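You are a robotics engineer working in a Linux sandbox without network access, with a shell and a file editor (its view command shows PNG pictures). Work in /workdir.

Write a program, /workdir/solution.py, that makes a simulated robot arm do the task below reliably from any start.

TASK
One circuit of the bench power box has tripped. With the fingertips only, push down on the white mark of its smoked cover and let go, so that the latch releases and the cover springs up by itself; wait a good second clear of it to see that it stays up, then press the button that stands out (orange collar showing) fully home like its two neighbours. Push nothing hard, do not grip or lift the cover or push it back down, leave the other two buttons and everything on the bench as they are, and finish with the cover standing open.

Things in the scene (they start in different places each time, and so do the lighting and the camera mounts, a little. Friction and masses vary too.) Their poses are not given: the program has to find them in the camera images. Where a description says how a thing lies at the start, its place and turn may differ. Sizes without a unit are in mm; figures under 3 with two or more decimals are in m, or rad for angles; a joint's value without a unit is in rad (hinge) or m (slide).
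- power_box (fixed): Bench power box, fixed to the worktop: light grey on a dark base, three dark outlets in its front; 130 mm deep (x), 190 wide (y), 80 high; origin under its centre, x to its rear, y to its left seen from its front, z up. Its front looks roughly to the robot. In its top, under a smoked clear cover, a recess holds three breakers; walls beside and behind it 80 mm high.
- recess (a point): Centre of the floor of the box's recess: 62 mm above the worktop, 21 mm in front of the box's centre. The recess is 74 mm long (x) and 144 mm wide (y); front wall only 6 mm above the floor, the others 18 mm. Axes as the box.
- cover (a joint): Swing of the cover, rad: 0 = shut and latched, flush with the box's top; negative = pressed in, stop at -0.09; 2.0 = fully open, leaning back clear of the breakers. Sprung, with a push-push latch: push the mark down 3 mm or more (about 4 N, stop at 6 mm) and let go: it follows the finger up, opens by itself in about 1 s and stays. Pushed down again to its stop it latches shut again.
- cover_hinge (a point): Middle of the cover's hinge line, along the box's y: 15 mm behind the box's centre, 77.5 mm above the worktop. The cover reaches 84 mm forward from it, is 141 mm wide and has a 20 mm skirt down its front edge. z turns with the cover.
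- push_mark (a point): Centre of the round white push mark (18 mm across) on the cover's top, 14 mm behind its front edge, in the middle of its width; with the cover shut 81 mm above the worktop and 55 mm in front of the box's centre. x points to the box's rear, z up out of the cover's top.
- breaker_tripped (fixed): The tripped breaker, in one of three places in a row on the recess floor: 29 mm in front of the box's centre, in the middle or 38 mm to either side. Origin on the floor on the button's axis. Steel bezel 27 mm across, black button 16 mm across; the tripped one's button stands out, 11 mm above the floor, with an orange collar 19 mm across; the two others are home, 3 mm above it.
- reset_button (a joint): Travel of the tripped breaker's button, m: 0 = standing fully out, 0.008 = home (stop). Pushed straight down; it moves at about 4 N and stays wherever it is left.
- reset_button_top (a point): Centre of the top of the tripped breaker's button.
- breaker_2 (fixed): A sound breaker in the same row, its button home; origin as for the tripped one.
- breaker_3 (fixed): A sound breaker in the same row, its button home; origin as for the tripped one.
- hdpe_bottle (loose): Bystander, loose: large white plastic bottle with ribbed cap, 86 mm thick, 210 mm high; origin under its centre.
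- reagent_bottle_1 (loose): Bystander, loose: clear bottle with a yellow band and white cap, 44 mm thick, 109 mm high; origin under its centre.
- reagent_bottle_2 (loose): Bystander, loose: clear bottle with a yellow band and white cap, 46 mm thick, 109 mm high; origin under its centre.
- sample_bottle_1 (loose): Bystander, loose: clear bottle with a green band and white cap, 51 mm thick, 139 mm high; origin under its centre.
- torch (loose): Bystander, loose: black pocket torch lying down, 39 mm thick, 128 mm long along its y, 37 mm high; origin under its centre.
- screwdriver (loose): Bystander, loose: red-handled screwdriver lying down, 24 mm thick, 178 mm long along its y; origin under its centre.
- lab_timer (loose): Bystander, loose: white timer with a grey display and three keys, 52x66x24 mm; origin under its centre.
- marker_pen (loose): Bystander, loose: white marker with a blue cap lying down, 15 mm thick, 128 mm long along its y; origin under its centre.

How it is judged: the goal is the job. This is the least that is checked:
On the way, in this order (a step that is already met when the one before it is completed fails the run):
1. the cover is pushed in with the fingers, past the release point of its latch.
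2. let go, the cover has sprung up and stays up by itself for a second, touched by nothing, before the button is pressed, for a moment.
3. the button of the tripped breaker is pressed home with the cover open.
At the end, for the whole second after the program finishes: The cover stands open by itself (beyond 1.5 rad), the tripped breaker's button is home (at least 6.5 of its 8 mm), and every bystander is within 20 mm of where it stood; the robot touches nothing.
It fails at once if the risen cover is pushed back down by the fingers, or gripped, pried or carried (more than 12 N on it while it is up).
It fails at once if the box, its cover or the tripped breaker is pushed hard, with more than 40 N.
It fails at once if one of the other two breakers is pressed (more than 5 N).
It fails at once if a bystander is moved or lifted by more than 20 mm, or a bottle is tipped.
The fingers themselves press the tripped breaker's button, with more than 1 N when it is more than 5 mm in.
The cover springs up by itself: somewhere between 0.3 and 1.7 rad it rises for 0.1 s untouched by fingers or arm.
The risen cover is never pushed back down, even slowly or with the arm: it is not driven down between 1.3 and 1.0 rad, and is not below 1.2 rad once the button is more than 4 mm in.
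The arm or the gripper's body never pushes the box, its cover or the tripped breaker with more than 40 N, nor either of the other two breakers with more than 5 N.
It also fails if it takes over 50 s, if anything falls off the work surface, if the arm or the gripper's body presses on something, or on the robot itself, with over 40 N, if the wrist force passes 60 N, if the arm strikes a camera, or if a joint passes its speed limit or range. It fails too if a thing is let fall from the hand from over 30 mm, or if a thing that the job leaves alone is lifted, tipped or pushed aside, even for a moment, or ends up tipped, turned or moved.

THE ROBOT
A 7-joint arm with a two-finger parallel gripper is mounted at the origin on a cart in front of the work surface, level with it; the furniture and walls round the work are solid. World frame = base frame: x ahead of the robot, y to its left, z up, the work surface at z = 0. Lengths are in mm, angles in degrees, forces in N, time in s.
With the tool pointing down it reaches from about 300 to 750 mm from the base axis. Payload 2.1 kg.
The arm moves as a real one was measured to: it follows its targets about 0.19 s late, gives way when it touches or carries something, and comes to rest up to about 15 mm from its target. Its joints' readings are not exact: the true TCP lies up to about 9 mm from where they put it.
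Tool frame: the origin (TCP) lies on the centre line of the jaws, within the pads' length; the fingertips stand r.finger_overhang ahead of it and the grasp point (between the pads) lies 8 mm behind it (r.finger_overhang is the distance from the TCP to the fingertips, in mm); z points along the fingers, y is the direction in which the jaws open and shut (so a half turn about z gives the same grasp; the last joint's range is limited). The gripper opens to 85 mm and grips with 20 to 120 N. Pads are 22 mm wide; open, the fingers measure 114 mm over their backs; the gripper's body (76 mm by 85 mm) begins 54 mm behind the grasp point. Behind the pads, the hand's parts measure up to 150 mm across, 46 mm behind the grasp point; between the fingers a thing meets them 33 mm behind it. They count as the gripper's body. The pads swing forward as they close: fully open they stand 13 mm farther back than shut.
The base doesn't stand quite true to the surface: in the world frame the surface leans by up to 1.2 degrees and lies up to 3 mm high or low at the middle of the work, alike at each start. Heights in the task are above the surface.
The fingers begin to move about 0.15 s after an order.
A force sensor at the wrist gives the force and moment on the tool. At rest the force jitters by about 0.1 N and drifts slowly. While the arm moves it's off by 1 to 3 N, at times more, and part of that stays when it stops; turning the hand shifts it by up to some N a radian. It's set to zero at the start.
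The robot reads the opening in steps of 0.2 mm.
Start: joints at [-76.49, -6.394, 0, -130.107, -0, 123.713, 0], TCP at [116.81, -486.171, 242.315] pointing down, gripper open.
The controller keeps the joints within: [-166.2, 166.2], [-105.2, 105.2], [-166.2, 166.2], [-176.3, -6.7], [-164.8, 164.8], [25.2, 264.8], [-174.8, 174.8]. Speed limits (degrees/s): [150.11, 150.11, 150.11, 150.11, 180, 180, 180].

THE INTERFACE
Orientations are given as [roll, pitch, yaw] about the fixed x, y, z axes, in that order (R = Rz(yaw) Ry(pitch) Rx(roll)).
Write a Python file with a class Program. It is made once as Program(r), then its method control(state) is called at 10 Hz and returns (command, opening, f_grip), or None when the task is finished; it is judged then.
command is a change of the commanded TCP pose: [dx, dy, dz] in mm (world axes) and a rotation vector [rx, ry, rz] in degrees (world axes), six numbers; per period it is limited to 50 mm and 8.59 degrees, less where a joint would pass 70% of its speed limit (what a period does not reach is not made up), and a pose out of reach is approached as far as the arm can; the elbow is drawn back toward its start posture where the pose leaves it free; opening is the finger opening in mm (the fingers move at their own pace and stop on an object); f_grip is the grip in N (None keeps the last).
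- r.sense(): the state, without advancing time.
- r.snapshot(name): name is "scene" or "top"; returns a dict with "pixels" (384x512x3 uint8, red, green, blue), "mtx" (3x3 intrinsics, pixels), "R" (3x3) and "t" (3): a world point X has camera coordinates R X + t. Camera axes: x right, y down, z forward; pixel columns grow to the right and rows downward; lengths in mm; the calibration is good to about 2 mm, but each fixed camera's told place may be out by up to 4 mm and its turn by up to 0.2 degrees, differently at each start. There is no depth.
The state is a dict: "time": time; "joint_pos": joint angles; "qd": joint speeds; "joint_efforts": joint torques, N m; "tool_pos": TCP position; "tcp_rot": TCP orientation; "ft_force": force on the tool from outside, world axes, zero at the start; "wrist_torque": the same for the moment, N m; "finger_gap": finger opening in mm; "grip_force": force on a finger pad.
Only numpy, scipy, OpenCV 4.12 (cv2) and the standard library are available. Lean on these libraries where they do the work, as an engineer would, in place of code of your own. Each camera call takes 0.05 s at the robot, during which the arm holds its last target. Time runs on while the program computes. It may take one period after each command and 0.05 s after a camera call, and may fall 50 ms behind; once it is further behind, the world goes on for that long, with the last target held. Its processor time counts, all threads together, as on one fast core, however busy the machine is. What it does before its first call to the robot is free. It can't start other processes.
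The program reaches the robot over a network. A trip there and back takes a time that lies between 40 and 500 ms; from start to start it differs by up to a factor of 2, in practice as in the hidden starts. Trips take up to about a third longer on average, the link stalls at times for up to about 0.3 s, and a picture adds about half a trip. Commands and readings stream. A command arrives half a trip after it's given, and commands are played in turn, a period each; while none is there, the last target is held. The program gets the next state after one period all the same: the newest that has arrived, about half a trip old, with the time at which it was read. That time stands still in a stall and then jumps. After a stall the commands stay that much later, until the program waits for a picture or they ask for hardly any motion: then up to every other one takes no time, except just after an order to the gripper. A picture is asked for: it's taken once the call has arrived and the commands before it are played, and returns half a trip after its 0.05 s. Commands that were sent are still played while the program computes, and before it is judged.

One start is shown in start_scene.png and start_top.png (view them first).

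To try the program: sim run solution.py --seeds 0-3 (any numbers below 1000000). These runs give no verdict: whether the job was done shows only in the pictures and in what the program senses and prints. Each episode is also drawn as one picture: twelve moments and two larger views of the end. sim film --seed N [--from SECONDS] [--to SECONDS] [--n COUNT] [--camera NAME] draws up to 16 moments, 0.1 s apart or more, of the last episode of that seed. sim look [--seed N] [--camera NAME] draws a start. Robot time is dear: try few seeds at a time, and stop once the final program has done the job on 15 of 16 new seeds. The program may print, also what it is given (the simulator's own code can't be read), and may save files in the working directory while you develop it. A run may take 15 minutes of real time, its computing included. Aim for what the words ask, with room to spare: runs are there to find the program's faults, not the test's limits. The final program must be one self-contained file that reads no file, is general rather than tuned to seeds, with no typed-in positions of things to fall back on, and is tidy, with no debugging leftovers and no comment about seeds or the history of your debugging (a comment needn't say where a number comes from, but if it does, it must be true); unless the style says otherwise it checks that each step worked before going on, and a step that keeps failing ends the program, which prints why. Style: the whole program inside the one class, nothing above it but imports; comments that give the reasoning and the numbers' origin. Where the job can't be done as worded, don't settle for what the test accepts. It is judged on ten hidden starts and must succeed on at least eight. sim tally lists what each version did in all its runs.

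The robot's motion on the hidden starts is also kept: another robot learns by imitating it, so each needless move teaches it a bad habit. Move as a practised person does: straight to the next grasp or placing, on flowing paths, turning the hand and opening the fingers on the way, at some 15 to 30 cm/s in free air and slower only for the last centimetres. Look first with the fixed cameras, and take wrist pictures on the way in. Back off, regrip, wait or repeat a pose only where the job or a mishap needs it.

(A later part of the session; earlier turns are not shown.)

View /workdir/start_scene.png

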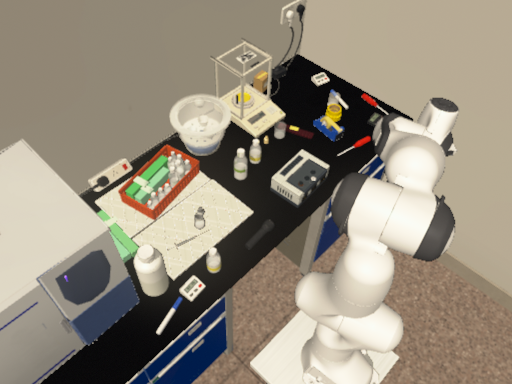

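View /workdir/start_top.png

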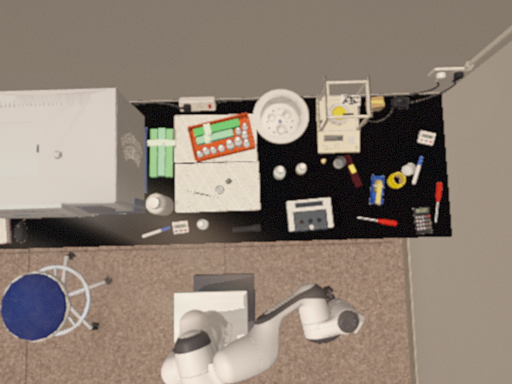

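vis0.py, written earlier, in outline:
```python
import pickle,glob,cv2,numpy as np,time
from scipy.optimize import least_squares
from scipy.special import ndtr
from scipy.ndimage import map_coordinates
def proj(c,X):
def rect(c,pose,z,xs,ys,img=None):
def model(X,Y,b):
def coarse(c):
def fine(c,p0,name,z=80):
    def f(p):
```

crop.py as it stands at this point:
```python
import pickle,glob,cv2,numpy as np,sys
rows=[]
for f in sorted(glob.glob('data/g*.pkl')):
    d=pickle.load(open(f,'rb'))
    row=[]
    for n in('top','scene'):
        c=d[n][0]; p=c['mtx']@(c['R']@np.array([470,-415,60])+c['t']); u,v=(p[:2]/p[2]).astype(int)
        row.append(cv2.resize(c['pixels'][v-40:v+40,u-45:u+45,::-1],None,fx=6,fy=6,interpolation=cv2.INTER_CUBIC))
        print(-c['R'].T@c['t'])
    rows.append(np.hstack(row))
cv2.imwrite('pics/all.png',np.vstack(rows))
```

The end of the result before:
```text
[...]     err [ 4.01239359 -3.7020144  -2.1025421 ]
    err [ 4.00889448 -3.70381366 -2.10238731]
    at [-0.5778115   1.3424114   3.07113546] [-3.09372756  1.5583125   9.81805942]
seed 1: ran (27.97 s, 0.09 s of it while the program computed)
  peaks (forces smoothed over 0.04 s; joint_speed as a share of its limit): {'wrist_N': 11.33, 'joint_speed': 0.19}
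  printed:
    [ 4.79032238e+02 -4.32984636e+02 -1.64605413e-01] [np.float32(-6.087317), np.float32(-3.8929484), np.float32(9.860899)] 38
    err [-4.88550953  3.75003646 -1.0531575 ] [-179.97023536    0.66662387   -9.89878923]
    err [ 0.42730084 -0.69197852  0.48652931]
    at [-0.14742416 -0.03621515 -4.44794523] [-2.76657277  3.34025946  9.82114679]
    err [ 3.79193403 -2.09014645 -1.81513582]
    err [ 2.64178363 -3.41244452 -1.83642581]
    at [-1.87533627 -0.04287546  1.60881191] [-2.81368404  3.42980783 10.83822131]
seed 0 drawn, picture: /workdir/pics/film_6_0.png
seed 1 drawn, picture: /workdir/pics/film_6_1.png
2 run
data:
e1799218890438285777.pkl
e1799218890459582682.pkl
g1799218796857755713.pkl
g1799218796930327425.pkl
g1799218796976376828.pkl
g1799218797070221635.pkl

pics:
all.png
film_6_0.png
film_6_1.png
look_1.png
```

```bash
cd /workdir; cat > show.py <<'E'
import pickle,glob,cv2,numpy as np,sys
from vis0 import proj
from scipy.spatial.transform import Rotation as Rot
np.set_printoptions(precision=1,suppress=True,linewidth=200)
d=pickle.load(open(sys.argv[1],'rb'));b=d['box'];ims={'top':[],'scene':[]}
for tag,n,c,s in d['pics']:
    if tag=='start':continue
    u,v=proj(c,np.array([b[0]-40,b[1],110])).astype(int)
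    im=cv2.resize(c['pixels'][v-42:v+42,u-42:u+42,::-1],None,fx=6,fy=6,interpolation=cv2.INTER_CUBIC)
    tip=s['tool_pos']+Rot.from_euler('xyz',s['tcp_rot'],degrees=True).apply([0,0,11])
    q=(proj(c,tip)-[u-42,v-42]+.5)*6-.5;cv2.drawMarker(im,tuple(int(x) for x in q),(0,255,0),cv2.MARKER_CROSS,8)
    cv2.putText(im,tag,(5,20),0,.7,(0,255,255));ims[n].append(im)
a=ims['scene'];t=ims['top']
cv2.imwrite('pics/all.png',np.vstack([np.hstack(a[:3]),np.hstack(a[3:6]),np.hstack(t[:3]),np.hstack(t[3:6])]))
for l in d['log']:print('%.2f'%l['time'],l['ph'],l['cmd'],l['tool_pos'],l['tool_pos']-l['cmd'],l['ft_force'],np.round(l['wrist_torque']*1000),l['finger_gap'])
E
python3 show.py data/e1799218890438285777.pkl
```

View /workdir/pics/all.png

View /workdir/pics/film_6_0.png

```text
0.00 go [ 117.  -485.8  241.1] [ 116.7 -485.9  241.2] [-0.3 -0.   0.1] [0. 0. 0.] [-2. -1. -3.] 85.491
0.42 go [ 118.7 -485.7  240.4] [ 116.7 -485.9  241.2] [-1.9 -0.1  0.8] [-0.1 -0.  -0.1] [-6. -6.  3.] 85.491
0.52 go [ 122.8 -485.4  238.6] [ 116.7 -485.9  241.2] [-6.1 -0.4  2.6] [ 0.1 -0.1 -0.1] [-6.  4. -3.] 85.491
0.62 go [ 130.1 -484.9  235.6] [ 116.7 -485.9  241.2] [-13.4  -0.9   5.6] [-0.   0.   0.1] [10. -0. -3.] 73.27799999999999
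0.72 go [ 140.8 -484.1  231.1] [ 117.  -485.8  241. ] [-23.8  -1.6  10. ] [-0.6 -0.2  0.1] [ 5. 21.  2.] 58.995
0.82 go [ 155.1 -483.1  225.1] [ 119.1 -485.1  240.2] [-35.9  -2.   15.2] [-1.4 -0.2  0.5] [-2. 42. -3.] 43.884
0.92 go [ 172.6 -481.9  217.7] [ 124.3 -483.5  238.3] [-48.3  -1.6  20.6] [-1.  -0.4 -0.8] [-5. 61. -4.] 28.152
1.02 go [ 193.1 -480.4  209.1] [ 133.2 -481.8  235. ] [-59.8  -1.4  25.9] [0.2 0.2 0. ] [-6. 61.  9.] 12.213
1.12 go [ 215.8 -478.8  199.5] [ 146.1 -480.2  230. ] [-69.8  -1.4  30.5] [-1.5  0.6  0.4] [-9. 55. -0.] 0.207
1.22 go [ 240.2 -477.1  189.2] [ 162.3 -478.1  223. ] [-77.9  -1.1  33.8] [ 0.4  0.4 -0.7] [-15.  50.  -0.] 0.0
1.32 go [ 265.4 -475.3  178.6] [ 181.4 -475.1  214.2] [-84.    0.1  35.6] [-2.4 -0.1 -0.5] [-6. 57.  0.] 0.0
1.42 go [ 290.6 -473.5  168. ] [ 203.  -471.7  204.5] [-87.6   1.7  36.5] [-1.4  0.  -1.5] [15. 67. -6.] 0.0
1.52 go [ 315.  -471.7  157.7] [ 226.7 -468.6  194.7] [-88.3   3.1  37. ] [ 0.1  1.5 -0.5] [15. 64.  5.] 0.0
1.62 go [ 337.7 -470.1  148.1] [ 251.8 -465.7  184.7] [-85.9   4.4  36.6] [-1.3  1.4  0.9] [ 6. 56.  7.] 0.0
1.72 go [ 358.2 -468.7  139.5] [ 276.8 -463.2  174.6] [-81.4   5.5  35. ] [-0.1  1.7 -0.1] [12. 56.  1.] 0.0
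1.82 go [ 375.7 -467.4  132.1] [ 301.  -460.9  164.3] [-74.7   6.5  32.2] [-1.2  0.4 -1.1] [ 6. 67. -1.] 0.0
1.92 go [ 390.  -466.4  126.1] [ 323.9 -459.   154.4] [-66.    7.4  28.2] [ 0.6 -0.3  0.5] [ 2. 68. -1.] 0.0
2.02 go [ 400.7 -465.6  121.6] [ 344.9 -457.4  145. ] [-55.8   8.2  23.4] [-0.4 -0.6 -0. ] [-9. 66. 14.] 0.0
2.12 go [ 408.  -465.1  118.6] [ 363.3 -456.2  136.6] [-44.6   8.9  18. ] [-1.3 -0.7  0.9] [-15.  66.   6.] 0.0
2.22 go [ 412.1 -464.8  116.8] [ 378.8 -455.6  129.4] [-33.4   9.3  12.6] [-1.7 -1.3  0.3] [-24.  66.  14.] 0.0
2.32 go [ 413.8 -464.7  116.1] [ 391.  -455.5  123.7] [-22.8   9.2   7.6] [-1.1  0.7  1.3] [-35.  71.   4.] 0.0
2.42 go [ 414.1 -464.7  116. ] [ 400.1 -455.8  119.4] [-14.    8.9   3.4] [-0.4 -0.4 -0.3] [-37.  77.   5.] 0.0
2.52 hold [ 414.1 -464.7  116. ] [ 406.3 -456.1  116.6] [-7.7  8.5  0.6] [-1.2 -0.9 -0.5] [-44. 100.  14.] 0.0
2.62 hold [ 414.1 -464.7  116. ] [ 410.2 -456.4  115.2] [-3.9  8.2 -0.8] [-0.9 -0.8 -0.4] [-54.  96.   7.] 0.0
2.72 hold [ 414.1 -464.7  116. ] [ 411.8 -456.9  114.9] [-2.3  7.8 -1.1] [-0.8 -0.1 -0.6] [-36. 104.  10.] 0.0
2.82 hold [ 414.1 -464.7  116. ] [ 411.9 -457.7  115.2] [-2.2  7.  -0.8] [-1.  -0.6 -0.1] [-44. 115.  14.] 0.0
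2.92 hold [ 414.1 -464.7  116. ] [ 411.5 -458.5  115.3] [-2.5  6.2 -0.7] [-0.8 -0.6 -0.1] [-41. 129.  11.] 0.0
3.02 hold [ 414.1 -464.7  116. ] [ 411.1 -459.1  115.2] [-2.9  5.6 -0.8] [-1.3 -1.1  0.2] [-32. 111.  13.] 0.0
3.12 hold [ 414.1 -464.7  116. ] [ 410.8 -459.4  115.1] [-3.2  5.3 -0.9] [-0.8 -0.6 -0.3] [-28. 107.  14.] 0.0
3.22 hold [ 414.1 -464.7  116. ] [ 410.6 -459.7  114.9] [-3.5  5.  -1.1] [-1.  -0.8 -0. ] [-39. 105.  14.] 0.0
3.32 hold [ 414.1 -464.7  116. ] [ 410.4 -459.9  114.8] [-3.6  4.8 -1.2] [-0.9 -0.9 -0.2] [-28. 107.  14.] 0.0
3.42 hold [ 414.1 -464.7  116. ] [ 410.2 -460.2  114.7] [-3.9  4.5 -1.3] [-1.2 -0.7  0. ] [-31. 117.  12.] 0.0
3.52 hold [ 414.1 -464.7  116. ] [ 410.  -460.5  114.7] [-4.1  4.2 -1.3] [-1.  -0.5 -0.2] [-20. 114.   9.] 0.0
3.62 hold [ 414.1 -464.7  116. ] [ 409.8 -460.7  114.6] [-4.3  4.  -1.4] [-1.2 -0.6 -0.2] [-22. 107.   5.] 0.0
3.72 corr [ 414.5 -465.1  116.2] [ 409.7 -460.8  114.5] [-4.8  4.3 -1.6] [-1.2 -0.5 -0.2] [-23. 101.   5.] 0.0
4.08 corr [ 416.2 -466.6  116.7] [ 409.9 -460.8  114.4] [-6.4  5.8 -2.3] [-1.1 -0.6 -0.1] [-26. 103.  17.] 0.0
4.18 corr [ 418.  -468.2  117.3] [ 409.9 -460.9  114.4] [-8.1  7.3 -2.9] [-1.1 -0.7 -0.2] [-19. 107.  11.] 0.0
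4.28 corr [ 418.4 -468.6  117.5] [ 410.1 -461.2  114.7] [-8.3  7.4 -2.8] [-1.1 -0.5 -0.2] [-15. 109.  16.] 0.0
4.38 corr [ 418.4 -468.6  117.5] [ 410.9 -462.1  115.6] [-7.5  6.4 -1.8] [-1.7 -0.2 -0.2] [-15. 115.  13.] 0.0
4.48 corr [ 418.4 -468.6  117.5] [ 412.4 -463.5  116.8] [-6.   5.1 -0.7] [-1.1 -0.4 -0.3] [-27. 116.  10.] 0.0
4.58 corr [ 418.4 -468.6  117.5] [ 413.8 -464.6  117.4] [-4.6  4.  -0.1] [-0.9 -0.7 -0.1] [-23. 104.  17.] 0.0
4.68 corr [ 418.4 -468.6  117.5] [ 414.4 -465.   117.3] [-4.   3.6 -0.2] [-1.3 -1.   0.1] [-20. 102.  15.] 0.0
4.78 corr [ 418.4 -468.6  117.5] [ 414.5 -465.1  117. ] [-3.9  3.4 -0.5] [-1.2 -0.7 -0.2] [-25. 110.   3.] 0.0
4.88 corr [ 418.4 -468.6  117.5] [ 414.5 -465.2  116.8] [-3.9  3.4 -0.7] [-1.1 -0.7 -0.1] [-15. 115.  15.] 0.0
4.98 corr [ 418.4 -468.6  117.5] [ 414.5 -465.2  116.7] [-3.9  3.4 -0.8] [-1.1 -0.5 -0.1] [-17. 119.   9.] 0.0
5.08 corr [ 418.4 -468.6  117.5] [ 414.5 -465.3  116.7] [-3.9  3.3 -0.8] [-1.1 -0.6 -0.1] [-23. 106.  12.] 0.0
5.18 corr [ 418.4 -468.6  117.5] [ 414.6 -465.3  116.7] [-3.8  3.3 -0.8] [-1.1 -0.6 -0.1] [-15. 116.  16.] 0.0
5.28 corr [ 418.4 -468.6  117.5] [ 414.6 -465.3  116.7] [-3.8  3.3 -0.8] [-1.1 -0.6 -0.1] [-16. 115.   8.] 0.0
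5.38 corr [ 418.4 -468.6  117.5] [ 414.6 -465.3  116.6] [-3.8  3.3 -0.8] [-1.1 -0.6  0. ] [-16. 114.  11.] 0.0
5.48 corr [ 418.4 -468.6  117.5] [ 414.6 -465.3  116.6] [-3.8  3.3 -0.9] [-1.1 -0.6 -0. ] [-16. 115.   8.] 0.0
5.58 push [ 418.4 -468.6  116.5] [ 414.6 -465.3  116.6] [-3.8  3.3  0.1] [-1.1 -0.6 -0. ] [-17. 115.  14.] 0.0
5.68 push [ 418.4 -468.6  115.5] [ 414.6 -465.3  116.6] [-3.8  3.3  1.1] [-1.  -0.6  0.1] [-14. 117.  10.] 0.0
5.78 push [ 418.4 -468.6  114.5] [ 414.6 -465.3  116.5] [-3.8  3.3  2. ] [-1.1 -0.8  0. ] [-15. 119.   4.] 0.0
5.88 push [ 418.4 -468.6  113.5] [ 414.6 -465.3  116.3] [-3.8  3.3  2.8] [-1.1 -0.8  0.2] [-19. 117.  10.] 0.0
5.98 push [ 418.4 -468.6  112.5] [ 414.4 -465.1  115.7] [-4.   3.5  3.2] [-0.9 -0.6  0.3] [-22. 108.   9.] 0.0
6.08 push [ 418.4 -468.6  111.5] [ 414.2 -464.9  114.8] [-4.2  3.7  3.3] [-1.  -0.4 -0.1] [-21. 101.   6.] 0.0
6.18 push [ 418.4 -468.6  110.5] [ 414.  -464.6  113.7] [-4.5  4.   3.2] [-1.2 -0.7  0.3] [-32. 109.   6.] 0.0
6.28 push [ 418.4 -468.6  109.5] [ 413.7 -464.3  112.7] [-4.7  4.3  3.2] [-1.4 -0.7  0. ] [-20.  99.   9.] 0.0
6.38 push [ 418.4 -468.6  108.5] [ 413.5 -464.1  111.7] [-4.9  4.5  3.3] [-1.  -0.7  0. ] [-22. 104.   3.] 0.0
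6.48 push [ 418.4 -468.6  107.5] [ 413.2 -463.8  110.8] [-5.2  4.8  3.3] [-1.3 -0.7  0.1] [-21. 102.   8.] 0.0
6.58 push [ 418.4 -468.6  106.5] [ 413.  -463.6  109.9] [-5.4  5.   3.5] [-1.2 -0.8  0.1] [-22. 108.  11.] 0.0
6.68 push [ 418.4 -468.6  105.5] [ 412.8 -463.3  109.1] [-5.6  5.3  3.6] [-0.6 -0.7  0.2] [-29. 106.  13.] 0.0
6.78 push [ 418.4 -468.6  104.5] [ 412.7 -463.2  108.2] [-5.7  5.4  3.7] [-1.2 -0.7 -0. ] [-31. 103.  14.] 0.0
6.88 push [ 418.4 -468.6  103.5] [ 412.7 -463.2  107.3] [-5.7  5.4  3.8] [-1.  -0.6  0.4] [-23.  99.  12.] 0.0
6.98 push [ 418.4 -468.6  102.5] [ 412.8 -463.2  106.3] [-5.6  5.4  3.8] [-1.1 -0.6  0.3] [-29. 102.  21.] 0.0
7.08 push [ 418.4 -468.6  101.5] [ 412.8 -463.2  105.3] [-5.6  5.3  3.8] [-1.  -0.6  0.1] [-36. 105.  -2.] 0.0
7.18 push [ 418.4 -468.6  100.5] [ 412.9 -463.3  104.3] [-5.5  5.3  3.8] [-1.2 -0.4  0.3] [-23.  93.  14.] 0.0
7.28 push [ 418.4 -468.6   99.5] [ 412.9 -463.3  103.3] [-5.5  5.3  3.8] [-0.9 -0.6  0. ] [-29.  96.   7.] 0.0
7.38 push [ 418.4 -468.6   98.5] [ 413.  -463.4  102.3] [-5.4  5.2  3.8] [-1.  -0.7  0.2] [-36.  98.  11.] 0.0
7.48 push [ 418.4 -468.6   97.5] [ 413.  -463.4  101.3] [-5.4  5.2  3.8] [-0.9 -0.5 -0. ] [-46.  96.  22.] 0.0
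7.58 push [ 418.4 -468.6   96.5] [ 413.1 -463.5  100.4] [-5.3  5.1  3.9] [-0.7 -0.6 -0. ] [-25.  99.  11.] 0.0
7.68 push [ 418.4 -468.6   95.5] [ 413.1 -463.5   99.4] [-5.3  5.1  3.9] [-1.3 -0.6  0.1] [-27. 101.  15.] 0.0
7.78 push [ 418.4 -468.6   94.5] [ 413.2 -463.6   98.4] [-5.2  5.   3.9] [-0.8 -0.4 -0.1] [-25.  93.  10.] 0.0
7.88 push [ 418.4 -468.6   93.5] [ 413.2 -463.6   97.4] [-5.2  5.   3.9] [-0.9 -0.5  0.4] [-29.  98.  13.] 0.0
7.98 push [ 418.4 -468.6   92.5] [ 413.3 -463.6   96.5] [-5.1  5.   4. ] [-1.3 -0.8  0. ] [-25.  96.  13.] 0.0
8.08 push [ 418.4 -468.6   91.5] [ 413.3 -463.7   95.5] [-5.1  4.9  4. ] [-0.9 -0.5  0.1] [-33.  99.  12.] 0.0
8.18 push [ 418.4 -468.6   90.5] [ 413.4 -463.7   94.8] [-5.1  4.9  4.3] [-1.3 -0.2  1.4] [100. 181.   6.] -0.0
8.28 push [ 418.4 -468.6   89.5] [ 413.4 -463.7   94.8] [-5.1  4.9  5.3] [-1.4 -0.3  1.4] [ 68. 206.  11.] -0.0
8.38 push [ 418.4 -468.6   88.5] [ 413.3 -463.7   94.7] [-5.1  4.9  6.2] [-1.6 -0.1  2.1] [113. 247.  14.] -0.0
8.48 push [ 418.4 -468.6   87.5] [ 413.3 -463.7   94.6] [-5.1  4.9  7.1] [-1.6 -0.   2.5] [155. 289.   5.] -0.0
8.58 push [ 418.4 -468.6   86.5] [ 413.3 -463.8   94.5] [-5.1  4.8  8. ] [-1.7  0.2  2.7] [179. 324.   5.] -0.0
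8.68 push [ 418.4 -468.6   85.5] [ 413.3 -463.8   94.2] [-5.1  4.8  8.7] [-1.9  0.1  2.9] [211. 343.  12.] -0.0
8.78 push [ 418.4 -468.6   84.5] [ 413.3 -463.8   93.7] [-5.1  4.8  9.2] [-1.6  0.4  3.2] [233. 358.  14.] -0.0
8.88 push [ 418.4 -468.6   83.5] [ 413.3 -463.8   93. ] [-5.1  4.8  9.6] [-2.1  0.4  3.4] [262. 377.  10.] -0.0
8.98 push [ 418.4 -468.6   82.5] [ 413.3 -463.8   92.3] [-5.1  4.8  9.8] [-2.2  0.2  3.8] [270. 378.  11.] -0.0
9.08 push [ 418.4 -468.6   81.5] [ 413.3 -463.8   91.5] [-5.1  4.8 10. ] [-2.5  0.2  3.9] [276. 390.  16.] -0.0
9.18 push [ 418.4 -468.6   80.5] [ 413.3 -463.8   90.7] [-5.1  4.8 10.2] [-2.2  0.3  3.8] [295. 390.  23.] -0.0
9.28 push [ 418.4 -468.6   79.5] [ 413.3 -463.8   89.8] [-5.1  4.7 10.3] [-2.2  0.4  3.9] [308. 409.  20.] -0.0
9.38 push [ 418.4 -468.6   78.5] [ 413.3 -463.9   88.9] [-5.1  4.7 10.4] [-2.1  0.5  3.9] [309. 401.  34.] -0.0
9.45 push [ 418.4 -468.6   77.5] [ 413.4 -463.9   88.3] [-5.   4.7 10.8] [-2.9  1.1  7.6] [506. 607.  31.] -0.0
9.58 push [ 418.4 -468.6   76.5] [ 413.4 -463.9   88.3] [-5.   4.7 11.8] [-3.2  1.5  7. ] [612. 661.  24.] -0.0
9.68 push [ 418.4 -468.6   75.5] [ 413.4 -463.9   88.3] [-5.   4.7 12.8] [-3.1  1.4  7.3] [607. 649.  26.] -0.0
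9.78 push [ 418.4 -468.6   74.5] [ 413.4 -463.9   88.3] [-5.   4.7 13.8] [-3.3  1.5  7. ] [620. 668.  29.] -0.0
9.88 push [ 418.4 -468.6   73.5] [ 413.4 -463.9   88.3] [-5.   4.7 14.8] [-3.3  1.4  7. ] [630. 688.  36.] -0.0
9.98 push [ 418.4 -468.6   72.5] [ 413.4 -463.9   88.3] [-5.   4.7 15.8] [-3.3  1.5  7.5] [629. 673.  34.] -0.0
10.08 hold [ 418.4 -468.6   72.5] [ 413.4 -463.9   88.2] [-5.   4.7 15.7] [-3.4  1.7  8. ] [653. 704.  34.] -0.0
10.18 hold [ 418.4 -468.6   72.5] [ 413.4 -463.9   88.2] [-5.   4.7 15.7] [-3.5  1.7  8.6] [703. 744.  37.] -0.0
10.28 hold [ 418.4 -468.6   72.5] [ 413.4 -463.9   88.2] [-5.   4.7 15.7] [-3.5  1.9  8.9] [735. 774.  43.] -0.0
10.38 hold [ 418.4 -468.6   72.5] [ 413.4 -463.9   88.2] [-5.   4.7 15.7] [-3.7  1.8  9. ] [736. 776.  29.] -0.0
10.48 hold [ 418.4 -468.6   72.5] [ 413.4 -463.9   88.2] [-5.   4.7 15.7] [-3.6  1.8  9.1] [744. 772.  43.] -0.0
10.58 hold [ 418.4 -468.6   72.5] [ 413.4 -463.9   88.2] [-5.1  4.7 15.7] [-3.6  1.8  9.1] [739. 775.  42.] -0.0
10.68 hold [ 418.4 -468.6   72.5] [ 413.3 -463.9   88.2] [-5.1  4.7 15.7] [-3.6  1.9  9.1] [736. 774.  32.] -0.0
10.78 hold [ 418.4 -468.6   72.5] [ 413.4 -463.9   88.2] [-5.   4.7 15.7] [-3.7  1.8  9.2] [742. 774.  46.] -0.0
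10.88 up [ 418.5 -468.7   75.7] [ 413.4 -463.9   88.2] [-5.1  4.8 12.5] [-3.7  1.9  9.3] [747. 776.  38.] -0.0
11.27 up [ 418.8 -469.    87.7] [ 413.4 -463.9   88.2] [-5.4  5.1  0.4] [-3.7  1.9  9.3] [758. 789.  46.] -0.0
11.37 up [ 419.1 -469.3   99.8] [ 413.4 -463.9   88.2] [ -5.7   5.4 -11.7] [-3.8  1.9  9.3] [757. 797.  43.] -0.0
11.47 up [ 419.1 -469.4  103. ] [ 413.4 -464.    88.3] [ -5.7   5.3 -14.7] [-4.3  2.5  7.4] [946. 965.  50.] -0.0
11.57 up [ 417.9 -469.7  103.5] [ 413.7 -464.3   88.8] [ -4.3   5.5 -14.8] [-3.7  1.8  3.1] [634. 756.  30.] -0.0
11.67 up [ 411.5 -471.7  106.3] [ 415.  -465.8   91.3] [  3.4   5.9 -15. ] [-3.1  0.9  3.1] [559. 632.  24.] -0.0
11.77 up [ 399.8 -475.2  111.5] [ 416.8 -467.7   95.4] [ 17.    7.5 -16.1] [-2.3  0.3  2.7] [399. 446.  -5.] -0.0
11.87 up [ 385.8 -479.4  117.5] [ 417.7 -469.    98.6] [ 31.8  10.4 -19. ] [-1.8  1.3  2.4] [594. 217.   4.] -0.0
11.97 up [ 374.1 -482.9  122.7] [ 417.3 -470.6  101.1] [ 43.2  12.3 -21.5] [0.7 1.4 1.5] [ 518. -228.    7.] -0.0
12.07 up [ 367.7 -484.8  125.5] [ 413.8 -474.8  104.7] [ 46.1  10.1 -20.8] [1.5 0.9 1.3] [ 355. -359.   16.] -0.0
12.17 up [ 366.5 -485.2  126. ] [ 405.  -480.9  109.3] [ 38.6   4.3 -16.7] [ 0.8 -0.1  0.4] [ 176. -222.    4.] -0.0
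12.27 hold [ 366.5 -485.2  126. ] [ 392.2 -487.6  114.4] [ 25.7  -2.4 -11.6] [-1.1 -0.2  0. ] [-28. 134.  13.] -0.0
12.37 hold [ 366.5 -485.2  126. ] [ 379.1 -492.7  118. ] [12.7 -7.5 -8. ] [-1.8 -0.6 -0.7] [-44. 200.   8.] 0.0
12.47 hold [ 366.5 -485.2  126. ] [ 371.6 -494.8  119.9] [ 5.1 -9.6 -6.1] [-2.3 -0.3  0.4] [-45. 188.   5.] 0.0
12.57 hold [ 366.5 -485.2  126. ] [ 369.6 -494.2  120.3] [ 3.1 -9.  -5.7] [-0.9  0.2  0.1] [ 18. 106.  -0.] 0.0
12.67 hold [ 366.5 -485.2  126. ] [ 369.2 -493.4  119.8] [ 2.7 -8.2 -6.2] [-1.3 -0.9 -0.1] [ -6. 112.   8.] 0.0
12.77 hold [ 366.5 -485.2  126. ] [ 368.9 -493.   119.4] [ 2.4 -7.8 -6.6] [-1.1 -0.7  0.1] [ -5. 114.   8.] 0.0
12.87 hold [ 366.5 -485.2  126. ] [ 368.8 -492.9  119.3] [ 2.3 -7.7 -6.7] [-1.  -0.7  0. ] [ -5. 109.  -2.] 0.0
12.97 hold [ 366.5 -485.2  126. ] [ 368.8 -492.9  119.3] [ 2.3 -7.7 -6.7] [-0.8 -0.7  0.1] [ 0. 97. 16.] 0.0
13.07 hold [ 366.5 -485.2  126. ] [ 368.8 -492.9  119.3] [ 2.3 -7.7 -6.7] [-0.7 -0.6  0.1] [  3. 113.  -1.] 0.0
13.17 hold [ 366.5 -485.2  126. ] [ 368.8 -492.9  119.3] [ 2.3 -7.7 -6.7] [-0.9 -0.5  0.1] [  1. 105.  -1.] 0.0
13.27 hold [ 366.5 -485.2  126. ] [ 368.8 -492.9  119.3] [ 2.3 -7.7 -6.7] [-0.9 -0.6  0. ] [ -0. 108.   9.] 0.0
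13.37 hold [ 366.5 -485.2  126. ] [ 368.8 -492.9  119.3] [ 2.3 -7.7 -6.7] [-0.9 -0.6  0.1] [  2. 105.   9.] 0.0
13.47 hold [ 366.5 -485.2  126. ] [ 368.8 -492.9  119.3] [ 2.3 -7.7 -6.7] [-0.9 -0.6 -0. ] [ 2. 99.  2.] 0.0
13.57 hold [ 366.5 -485.2  126. ] [ 368.8 -492.9  119.3] [ 2.3 -7.7 -6.7] [-1.  -0.6  0. ] [-13. 113.   5.] 0.0
13.67 hold [ 366.5 -485.2  126. ] [ 368.8 -492.9  119.3] [ 2.4 -7.7 -6.7] [-0.8 -0.6  0. ] [-14. 117.  15.] 0.0
13.77 hold [ 366.5 -485.2  126. ] [ 368.8 -492.9  119.3] [ 2.4 -7.7 -6.7] [-1.  -0.6  0.2] [ -2. 112.   4.] 0.0
13.87 hold [ 366.5 -485.2  126. ] [ 368.9 -492.8  119.3] [ 2.4 -7.7 -6.7] [-1.  -0.7  0.1] [ -4. 115.   5.] 0.0
13.97 hold [ 366.5 -485.2  126. ] [ 368.9 -492.8  119.3] [ 2.5 -7.6 -6.7] [-1.  -0.7  0.1] [ -3. 111.   7.] 0.0
14.07 hold [ 366.5 -485.2  126. ] [ 369.  -492.8  119.3] [ 2.5 -7.6 -6.7] [-1.  -0.6  0.1] [ -2. 112.  16.] 0.0
14.17 hold [ 366.5 -485.2  126. ] [ 369.  -492.7  119.3] [ 2.5 -7.5 -6.7] [-1.  -0.5  0.1] [ -4. 101.  11.] 0.0
14.27 go [ 367.2 -485.3  125.8] [ 369.  -492.7  119.2] [ 1.8 -7.4 -6.6] [-1.1 -0.7  0.1] [ -3. 111.  12.] 0.0
14.63 go [ 371.6 -485.9  124.8] [ 369.1 -492.6  119.3] [-2.4 -6.7 -5.6] [-1.  -0.8  0.1] [ -2. 108.   9.] 0.0
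14.73 go [ 380.9 -487.3  122.7] [ 369.2 -492.6  119.3] [-11.7  -5.3  -3.5] [-1.  -0.7  0.1] [-16. 116.   4.] 0.0
14.83 go [ 394.6 -489.3  119.7] [ 369.5 -492.3  119.2] [-25.   -3.   -0.4] [-1.5 -0.8 -0.1] [-23. 135.   8.] 0.0
14.93 go [ 410.7 -491.7  116. ] [ 371.1 -491.2  119.2] [-39.6   0.5   3.2] [-1.4 -1.1 -0.1] [-14. 154.  14.] 0.0
15.03 go [ 426.9 -494.1  112.3] [ 375.  -489.4  119.8] [-51.9   4.7   7.4] [-2.  -0.8 -0.1] [ 12. 190.  12.] 0.0
15.13 go [ 440.5 -496.1  109.3] [ 383.5 -488.6  120.5] [-57.    7.6  11.3] [-3.3 -0.1  0.1] [  8. 197.  16.] 0.0
15.23 go [ 449.8 -497.5  107.2] [ 396.7 -488.6  119.9] [-53.1   8.9  12.8] [-1.1 -0.1 -0.3] [ -5. 166.   8.] 0.0
15.33 go [ 454.2 -498.2  106.2] [ 412.7 -489.2  117.4] [-41.5   9.   11.2] [-1.9 -0.3 -0.9] [  4. 135.  10.] 0.0
15.43 go [ 455.  -498.3  106. ] [ 428.3 -490.2  113.3] [-26.7   8.1   7.3] [-0.2 -0.8 -0. ] [ 2. 96.  4.] 0.0
15.53 hold [ 455.  -498.3  106. ] [ 440.7 -491.6  108.8] [-14.2   6.6   2.8] [-0.8 -1.  -0.2] [-4. 79.  9.] 0.0
15.63 hold [ 455.  -498.3  106. ] [ 448.6 -493.4  105.1] [-6.4  4.9 -0.9] [-0.  -0.9 -0.1] [-14.  63.  13.] 0.0
15.73 hold [ 455.  -498.3  106. ] [ 452.1 -495.2  102.9] [-2.9  3.1 -3.1] [ 0.  -0.5  0. ] [-9. 97. -2.] 0.0
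15.83 hold [ 455.  -498.3  106. ] [ 453.2 -496.4  102.5] [-1.8  1.8 -3.5] [-0.6 -0.4 -0.2] [-10. 105.   7.] 0.0
15.93 hold [ 455.  -498.3  106. ] [ 453.6 -496.9  103. ] [-1.4  1.4 -3. ] [-0.9 -0.4 -0. ] [  3. 124.   8.] 0.0
16.03 hold [ 455.  -498.3  106. ] [ 453.9 -497.2  103.7] [-1.1  1.1 -2.3] [-0.8 -0.6  0.2] [ -6. 126.  12.] 0.0
16.13 hold [ 455.  -498.3  106. ] [ 454.  -497.3  103.9] [-1.   1.  -2.1] [-1.1 -0.6 -0. ] [ -9. 130.  19.] 0.0
16.23 hold [ 455.  -498.3  106. ] [ 453.9 -497.3  103.9] [-1.   1.  -2.1] [-1.1 -0.6 -0.2] [ -8. 141.  10.] 0.0
16.33 hold [ 455.  -498.3  106. ] [ 453.9 -497.3  103.9] [-1.   1.  -2.1] [-1.2 -0.7  0.1] [-14. 150.  19.] 0.0
16.40 hold [ 455.  -498.3  106. ] [ 453.9 -497.3  103.9] [-1.   1.  -2.1] [-1.2 -0.6  0. ] [ -5. 136.   9.] 0.0
16.53 hold [ 455.  -498.3  106. ] [ 453.9 -497.3  103.9] [-1.   1.  -2.1] [-1.3 -0.7  0.1] [-13. 140.  15.] 0.0
16.63 hold [ 455.  -498.3  106. ] [ 453.9 -497.3  103.9] [-1.   1.  -2.1] [-1.2 -0.7  0. ] [ -6. 135.   5.] 0.0
16.73 corr [ 454.5 -497.9  106.2] [ 453.9 -497.3  103.9] [-0.6  0.6 -2.3] [-1.1 -0.5  0.1] [-20. 134.  14.] 0.0
17.12 corr [ 453.  -496.4  107.1] [ 453.9 -497.3  103.9] [ 1.  -0.9 -3.1] [-1.1 -0.6  0.1] [-13. 135.  13.] 0.0
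17.23 corr [ 451.4 -495.   107.9] [ 453.9 -497.3  103.9] [ 2.6 -2.3 -4. ] [-1.1 -0.6  0. ] [ -6. 128.   9.] 0.0
17.32 corr [ 451.  -494.6  108.1] [ 453.9 -497.3  103.9] [ 3.  -2.7 -4.2] [-1.1 -0.6 -0.1] [-11. 133.  14.] 0.0
17.43 corr [ 451.  -494.6  108.1] [ 453.9 -497.3  103.9] [ 3.  -2.7 -4.2] [-1.1 -0.6 -0. ] [ -3. 132.  14.] 0.0
17.52 corr [ 451.  -494.6  108.1] [ 453.9 -497.3  103.9] [ 3.  -2.7 -4.2] [-1.1 -0.6  0. ] [ -5. 131.  10.] 0.0
17.62 corr [ 451.  -494.6  108.1] [ 453.9 -497.3  103.9] [ 3.  -2.7 -4.2] [-1.1 -0.6 -0.1] [-15. 144.   8.] 0.0
17.73 corr [ 451.  -494.6  108.1] [ 453.9 -497.3  103.9] [ 3.  -2.7 -4.2] [-1.2 -0.6 -0.1] [ -9. 138.  17.] 0.0
17.82 corr [ 451.  -494.6  108.1] [ 453.9 -497.3  103.9] [ 3.  -2.7 -4.2] [-1.  -0.7 -0. ] [-11. 138.   4.] 0.0
17.93 corr [ 451.  -494.6  108.1] [ 453.9 -497.3  103.9] [ 3.  -2.7 -4.2] [-1.2 -0.5 -0. ] [ -7. 138.  12.] 0.0
18.02 corr [ 451.  -494.6  108.1] [ 453.9 -497.3  103.9] [ 3.  -2.7 -4.2] [-1.1 -0.6  0.1] [-18. 136.   8.] 0.0
18.12 corr [ 451.  -494.6  108.1] [ 453.9 -497.3  103.9] [ 3.  -2.7 -4.2] [-1.1 -0.6 -0. ] [-11. 128.  20.] 0.0
18.23 corr [ 451.  -494.6  108.1] [ 453.9 -497.3  103.9] [ 3.  -2.7 -4.2] [-1.1 -0.7 -0. ] [-12. 131.  12.] 0.0
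18.32 corr [ 451.  -494.6  108.1] [ 453.9 -497.3  103.9] [ 3.  -2.7 -4.2] [-1.1 -0.7  0. ] [-15. 145.  11.] 0.0
18.43 corr [ 451.  -494.6  108.1] [ 453.9 -497.3  103.9] [ 3.  -2.7 -4.2] [-1.1 -0.6  0.1] [-20. 133.   2.] 0.0
18.52 corr [ 451.  -494.6  108.1] [ 453.9 -497.3  103.9] [ 3.  -2.7 -4.2] [-1.1 -0.7  0.1] [-14. 129.  20.] 0.0
18.62 push [ 451.  -494.6  107.1] [ 453.9 -497.3  103.9] [ 3.  -2.7 -3.2] [-1.1 -0.6 -0.2] [ -7. 137.   7.] 0.0
18.73 push [ 451.  -494.6  106.1] [ 453.9 -497.3  103.9] [ 3.  -2.7 -2.2] [-1.1 -0.6  0. ] [-21. 133.   0.] 0.0
18.82 push [ 451.  -494.6  105.1] [ 453.9 -497.3  103.9] [ 3.  -2.7 -1.2] [-1.1 -0.7 -0. ] [ -6. 125.   8.] 0.0
18.93 push [ 451.  -494.6  104.1] [ 453.9 -497.3  103.9] [ 3.  -2.7 -0.2] [-1.1 -0.7  0. ] [ -8. 129.   9.] 0.0
19.02 push [ 451.  -494.6  103.1] [ 453.9 -497.3  103.9] [ 3.  -2.7  0.8] [-1.1 -0.7 -0.1] [-11. 130.  11.] 0.0
19.12 push [ 451.  -494.6  102.1] [ 453.9 -497.2  103.8] [ 2.9 -2.7  1.7] [-1.2 -0.8  0.2] [-10. 125.   3.] 0.0
19.23 push [ 451.  -494.6  101.1] [ 453.7 -497.   103.5] [ 2.7 -2.4  2.4] [-1.2 -0.5  0.3] [-13. 133.   3.] 0.0
19.32 push [ 451.  -494.6  100.1] [ 453.3 -496.6  103. ] [ 2.4 -2.   2.9] [-1.1 -0.7 -0.1] [-13. 125.   6.] 0.0
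19.43 push [ 451.  -494.6   99.1] [ 453.  -496.3  102.3] [ 2.  -1.7  3.2] [-1.1 -0.6 -0.2] [ -7. 132.  -3.] 0.0
19.52 push [ 451.  -494.6   98.1] [ 452.7 -496.   101.5] [ 1.8 -1.4  3.4] [-1.  -0.8  0.1] [-13. 127.  15.] 0.0
19.62 push [ 451.  -494.6   97.1] [ 452.5 -495.7  100.5] [ 1.5 -1.1  3.4] [-0.9 -0.3  0.1] [ -4. 132.   9.] 0.0
19.73 push [ 451.  -494.6   96.1] [ 452.3 -495.4   99.5] [ 1.3 -0.9  3.4] [-1.3 -0.6  0.2] [-20. 124.   2.] 0.0
19.82 push [ 451.  -494.6   95.1] [ 452.  -495.2   98.5] [ 1.1 -0.6  3.4] [-1.2 -0.8 -0. ] [-12. 127.   9.] 0.0
19.93 push [ 451.  -494.6   94.1] [ 451.8 -494.9   97.6] [ 0.9 -0.4  3.5] [-1.1 -0.8  0.3] [-19. 118.   7.] 0.0
20.02 push [ 451.  -494.6   93.1] [ 451.6 -494.7   96.7] [ 0.6 -0.1  3.6] [-1.1 -0.7  0.2] [-19. 127.  18.] 0.0
20.12 push [ 451.  -494.6   92.1] [ 451.4 -494.5   95.7] [0.4 0.1 3.6] [-1.  -0.9  0.2] [-19. 123.   9.] 0.0
20.23 push [ 451.  -494.6   91.1] [ 451.2 -494.2   94.8] [0.2 0.4 3.7] [-1.3 -0.6  0.1] [-24. 126.   1.] 0.0
20.32 push [ 451.  -494.6   90.1] [ 450.9 -494.    93.9] [-0.   0.6  3.8] [-0.8 -0.7 -0. ] [-22. 110.  13.] 0.0
20.43 push [ 451.  -494.6   89.1] [ 450.7 -493.7   93. ] [-0.2  0.9  3.9] [-1.  -0.7  0.1] [-33. 122.   5.] 0.0
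20.52 push [ 451.  -494.6   88.1] [ 450.5 -493.5   92. ] [-0.5  1.1  3.9] [-1.  -1.   0.2] [-42. 108.  -1.] 0.0
20.62 push [ 451.  -494.6   87.1] [ 450.3 -493.2   91.1] [-0.7  1.4  4. ] [-0.8 -0.8 -0.2] [-31. 107.   9.] 0.0
20.73 push [ 451.  -494.6   86.1] [ 450.1 -493.    90.2] [-0.9  1.6  4.1] [-1.1 -0.6 -0.3] [-26. 114.  12.] 0.0
20.82 push [ 451.  -494.6   85.1] [ 449.8 -492.7   89.3] [-1.1  1.9  4.2] [-1.2 -0.8  0.1] [-27. 109.  18.] 0.0
20.93 push [ 451.  -494.6   84.1] [ 449.6 -492.4   88.3] [-1.3  2.1  4.2] [-1.3 -0.8 -0.2] [-33. 115.  10.] 0.0
21.02 push [ 451.  -494.6   83.1] [ 449.4 -492.2   87.4] [-1.6  2.4  4.3] [-1.2 -0.5  0.1] [-31. 107.  15.] 0.0
21.12 push [ 451.  -494.6   82.1] [ 449.3 -492.2   87. ] [-1.6  2.4  4.9] [-1.5 -0.1  2.5] [ 91. 263.  -3.] -0.0
21.23 push [ 451.  -494.6   81.1] [ 449.4 -492.2   87. ] [-1.6  2.4  5.9] [-1.3 -0.3  2.2] [116. 265.   3.] -0.0
21.32 push [ 451.  -494.6   80.1] [ 449.4 -492.2   87. ] [-1.6  2.4  6.9] [-1.4 -0.2  2.7] [ 84. 244.  10.] -0.0
21.43 push [ 451.  -494.6   79.1] [ 449.3 -492.2   87. ] [-1.6  2.4  7.9] [-1.5 -0.   2.8] [105. 258.   8.] -0.0
21.52 push [ 451.  -494.6   78.1] [ 449.3 -492.1   87. ] [-1.6  2.4  8.9] [-1.6  0.   3.2] [102. 272.  15.] -0.0
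21.62 push [ 451.  -494.6   77.1] [ 449.3 -492.1   87. ] [-1.6  2.4  9.9] [-1.6 -0.1  3.6] [104. 279.   4.] -0.0
21.73 push [ 451.  -494.6   76.1] [ 449.3 -492.1   86.9] [-1.6  2.4 10.8] [-1.6  0.   4.1] [142. 303.   7.] -0.0
21.82 push [ 451.  -494.6   75.1] [ 449.3 -492.1   86.7] [-1.6  2.4 11.6] [-1.4  0.1  4. ] [153. 314.   5.] -0.0
21.93 push [ 451.  -494.6   74.1] [ 449.3 -492.2   86. ] [-1.6  2.4 11.9] [-1.6  0.3  4.4] [157. 317.   8.] -0.0
22.02 push [ 451.  -494.6   73.1] [ 449.3 -492.2   85.1] [-1.6  2.4 12. ] [-1.8  0.2  4.1] [159. 316.  12.] -0.0
22.12 push [ 451.  -494.6   72.1] [ 449.3 -492.2   83.9] [-1.6  2.4 11.8] [-1.7 -0.2  4.1] [154. 326.  10.] -0.0
22.23 push [ 451.  -494.6   71.1] [ 449.3 -492.2   82.8] [-1.6  2.4 11.7] [-1.7  0.   4. ] [149. 318.  13.] -0.0
22.32 push [ 451.  -494.6   70.1] [ 449.3 -492.2   81.7] [-1.6  2.4 11.6] [-1.6  0.3  4. ] [167. 324.  12.] -0.0
22.43 push [ 451.  -494.6   69.1] [ 449.3 -492.2   80.7] [-1.6  2.4 11.6] [-1.7  0.2  4.1] [163. 327.  -0.] -0.0
22.52 push [ 451.  -494.6   68.1] [ 449.3 -492.2   79.7] [-1.6  2.4 11.6] [-1.8  0.3  4. ] [162. 329.   9.] -0.0
22.62 push [ 451.  -494.6   67.1] [ 449.4 -492.3   79.2] [-1.6  2.3 12.1] [-2.8  1.   7. ] [460. 609.  12.] -0.0
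22.73 push [ 451.  -494.6   66.1] [ 449.4 -492.3   79.2] [-1.6  2.3 13.1] [-2.8  1.1  6.5] [493. 590.   7.] -0.0
22.82 push [ 451.  -494.6   65.1] [ 449.4 -492.3   79.2] [-1.6  2.3 14.1] [-2.7  1.4  6.4] [476. 620.   6.] -0.0
22.93 push [ 451.  -494.6   64.1] [ 449.3 -492.3   79.2] [-1.6  2.3 15.1] [-2.5  1.2  6.9] [455. 578.   8.] -0.0
23.02 push [ 451.  -494.6   63.1] [ 449.3 -492.2   79.2] [-1.6  2.3 16.1] [-2.5  1.1  7.3] [430. 552.  -0.] -0.0
23.12 push [ 451.  -494.6   62.1] [ 449.3 -492.2   79.2] [-1.6  2.3 17.1] [-2.7  1.1  7.9] [445. 581.   7.] -0.0
23.23 push [ 451.  -494.6   61.1] [ 449.3 -492.2   79.2] [-1.6  2.3 18.1] [-2.9  1.4  8.4] [496. 624.  12.] -0.0
23.32 hold [ 451.  -494.6   61.1] [ 449.3 -492.2   79.1] [-1.6  2.3 18. ] [-3.   1.4  9. ] [520. 675.   1.] -0.0
23.43 hold [ 451.  -494.6   61.1] [ 449.3 -492.2   79.1] [-1.6  2.3 18. ] [-3.   1.5  9.6] [574. 710.  12.] -0.0
23.52 hold [ 451.  -494.6   61.1] [ 449.3 -492.2   79.1] [-1.6  2.3 18. ] [-3.2  1.7  9.9] [599. 739.   4.] -0.0
23.62 hold [ 451.  -494.6   61.1] [ 449.3 -492.2   79.1] [-1.6  2.3 18. ] [-3.1  1.5  9.8] [590. 726.   9.] -0.0
23.73 hold [ 451.  -494.6   61.1] [ 449.3 -492.2   79.1] [-1.6  2.3 18. ] [-3.1  1.6  9.8] [601. 731.   6.] -0.0
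23.82 hold [ 451.  -494.6   61.1] [ 449.3 -492.3   79.1] [-1.6  2.3 18. ] [-3.1  1.6 10. ] [596. 727.  18.] -0.0
23.93 hold [ 451.  -494.6   61.1] [ 449.3 -492.3   79.1] [-1.6  2.3 18. ] [-3.1  1.5  9.8] [599. 724.  10.] -0.0
24.02 hold [ 451.  -494.6   61.1] [ 449.3 -492.3   79.1] [-1.6  2.3 18. ] [-3.1  1.6  9.9] [596. 732.  11.] -0.0
24.12 up [ 451.  -494.6   62.8] [ 449.3 -492.2   79.1] [-1.6  2.3 16.2] [-3.1  1.6  9.8] [603. 731.  11.] -0.0
24.49 up [ 451.  -494.6   70.6] [ 449.3 -492.2   79.1] [-1.6  2.3  8.4] [-3.   1.6  9.9] [597. 730.  15.] -0.0
24.59 up [ 451.  -494.6   81.6] [ 449.3 -492.2   79.1] [-1.6  2.3 -2.5] [-3.1  1.6 10. ] [596. 727.  12.] -0.0
24.69 up [ 451.  -494.6   89.4] [ 449.3 -492.2   79.1] [ -1.6   2.3 -10.3] [-3.1  1.6  9.7] [589. 720.  11.] -0.0
24.79 up [ 451.  -494.6   91.1] [ 449.4 -492.3   79.3] [ -1.6   2.3 -11.8] [-2.8  1.2  4.8] [507. 598.   0.] -0.0
24.89 up [ 449.6 -494.4   92.2] [ 449.5 -492.4   79.6] [ -0.1   2.  -12.7] [-1.3  0.   0.6] [ 99. 217.  15.] -0.0
24.99 up [ 442.2 -493.6   98.3] [ 450.  -493.    80.5] [  7.8   0.6 -17.9] [-1.3 -1.  -0.1] [-37. 111.  21.] 0.0
25.09 up [ 427.7 -492.   110.3] [ 450.6 -493.7   82.1] [ 22.9  -1.7 -28.3] [-0.8 -0.4 -0.3] [-41.  97.   9.] 0.0
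25.19 up [ 408.7 -489.9  126.1] [ 450.8 -494.6   84. ] [ 42.1  -4.7 -42. ] [-0.9 -0.8 -0.4] [  4. 105.   8.] 0.0
25.29 up [ 389.7 -487.8  141.8] [ 449.2 -496.8   87.8] [ 59.5  -9.  -54. ] [-0.1 -0.9 -0.5] [-26.  47.  10.] 0.0
25.39 up [ 375.2 -486.2  153.8] [ 442.4 -499.    94.8] [ 67.2 -12.8 -59. ] [-0.7 -0.5 -0.9] [-9. 23. 12.] 0.0
25.49 up [ 367.8 -485.3  159.9] [ 429.5 -500.9  106.7] [ 61.7 -15.6 -53.2] [ 1.1  0.  -0.7] [-13.  47.  10.] 0.0
25.59 up [ 366.5 -485.2  161. ] [ 411.6 -502.2  122.8] [ 45.2 -17.  -38.2] [ 0.1 -1.7 -1. ] [-18. 110.  13.] 0.0
25.69 up [ 366.5 -485.2  161. ] [ 393.2 -502.2  139.7] [ 26.8 -17.  -21.3] [-3.7 -1.   0.9] [-32. 168.   6.] 0.0
25.79 up [ 366.5 -485.2  161. ] [ 379.4 -500.4  152.9] [ 13.  -15.2  -8.1] [-2.5 -0.6  0.4] [-23. 212.   7.] 0.0
25.89 up [ 366.5 -485.2  161. ] [ 372.5 -497.1  159.8] [  6.  -11.9  -1.2] [-1.9 -0.4  0.9] [-13. 179.   8.] 0.0
25.99 up [ 366.5 -485.2  161. ] [ 370.  -493.8  160.7] [ 3.5 -8.6 -0.3] [-1.7 -0.4  0.7] [ 30. 125.  17.] 0.0
26.09 up [ 366.5 -485.2  161. ] [ 368.5 -491.9  158.8] [ 2.1 -6.7 -2.2] [-1.3 -0.8  0.3] [ 18. 129.   9.] 0.0
26.19 up [ 366.5 -485.2  161. ] [ 367.6 -490.7  157.3] [ 1.1 -5.5 -3.7] [-1.5 -0.7 -0.4] [ -1. 118.  -0.] 0.0
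```

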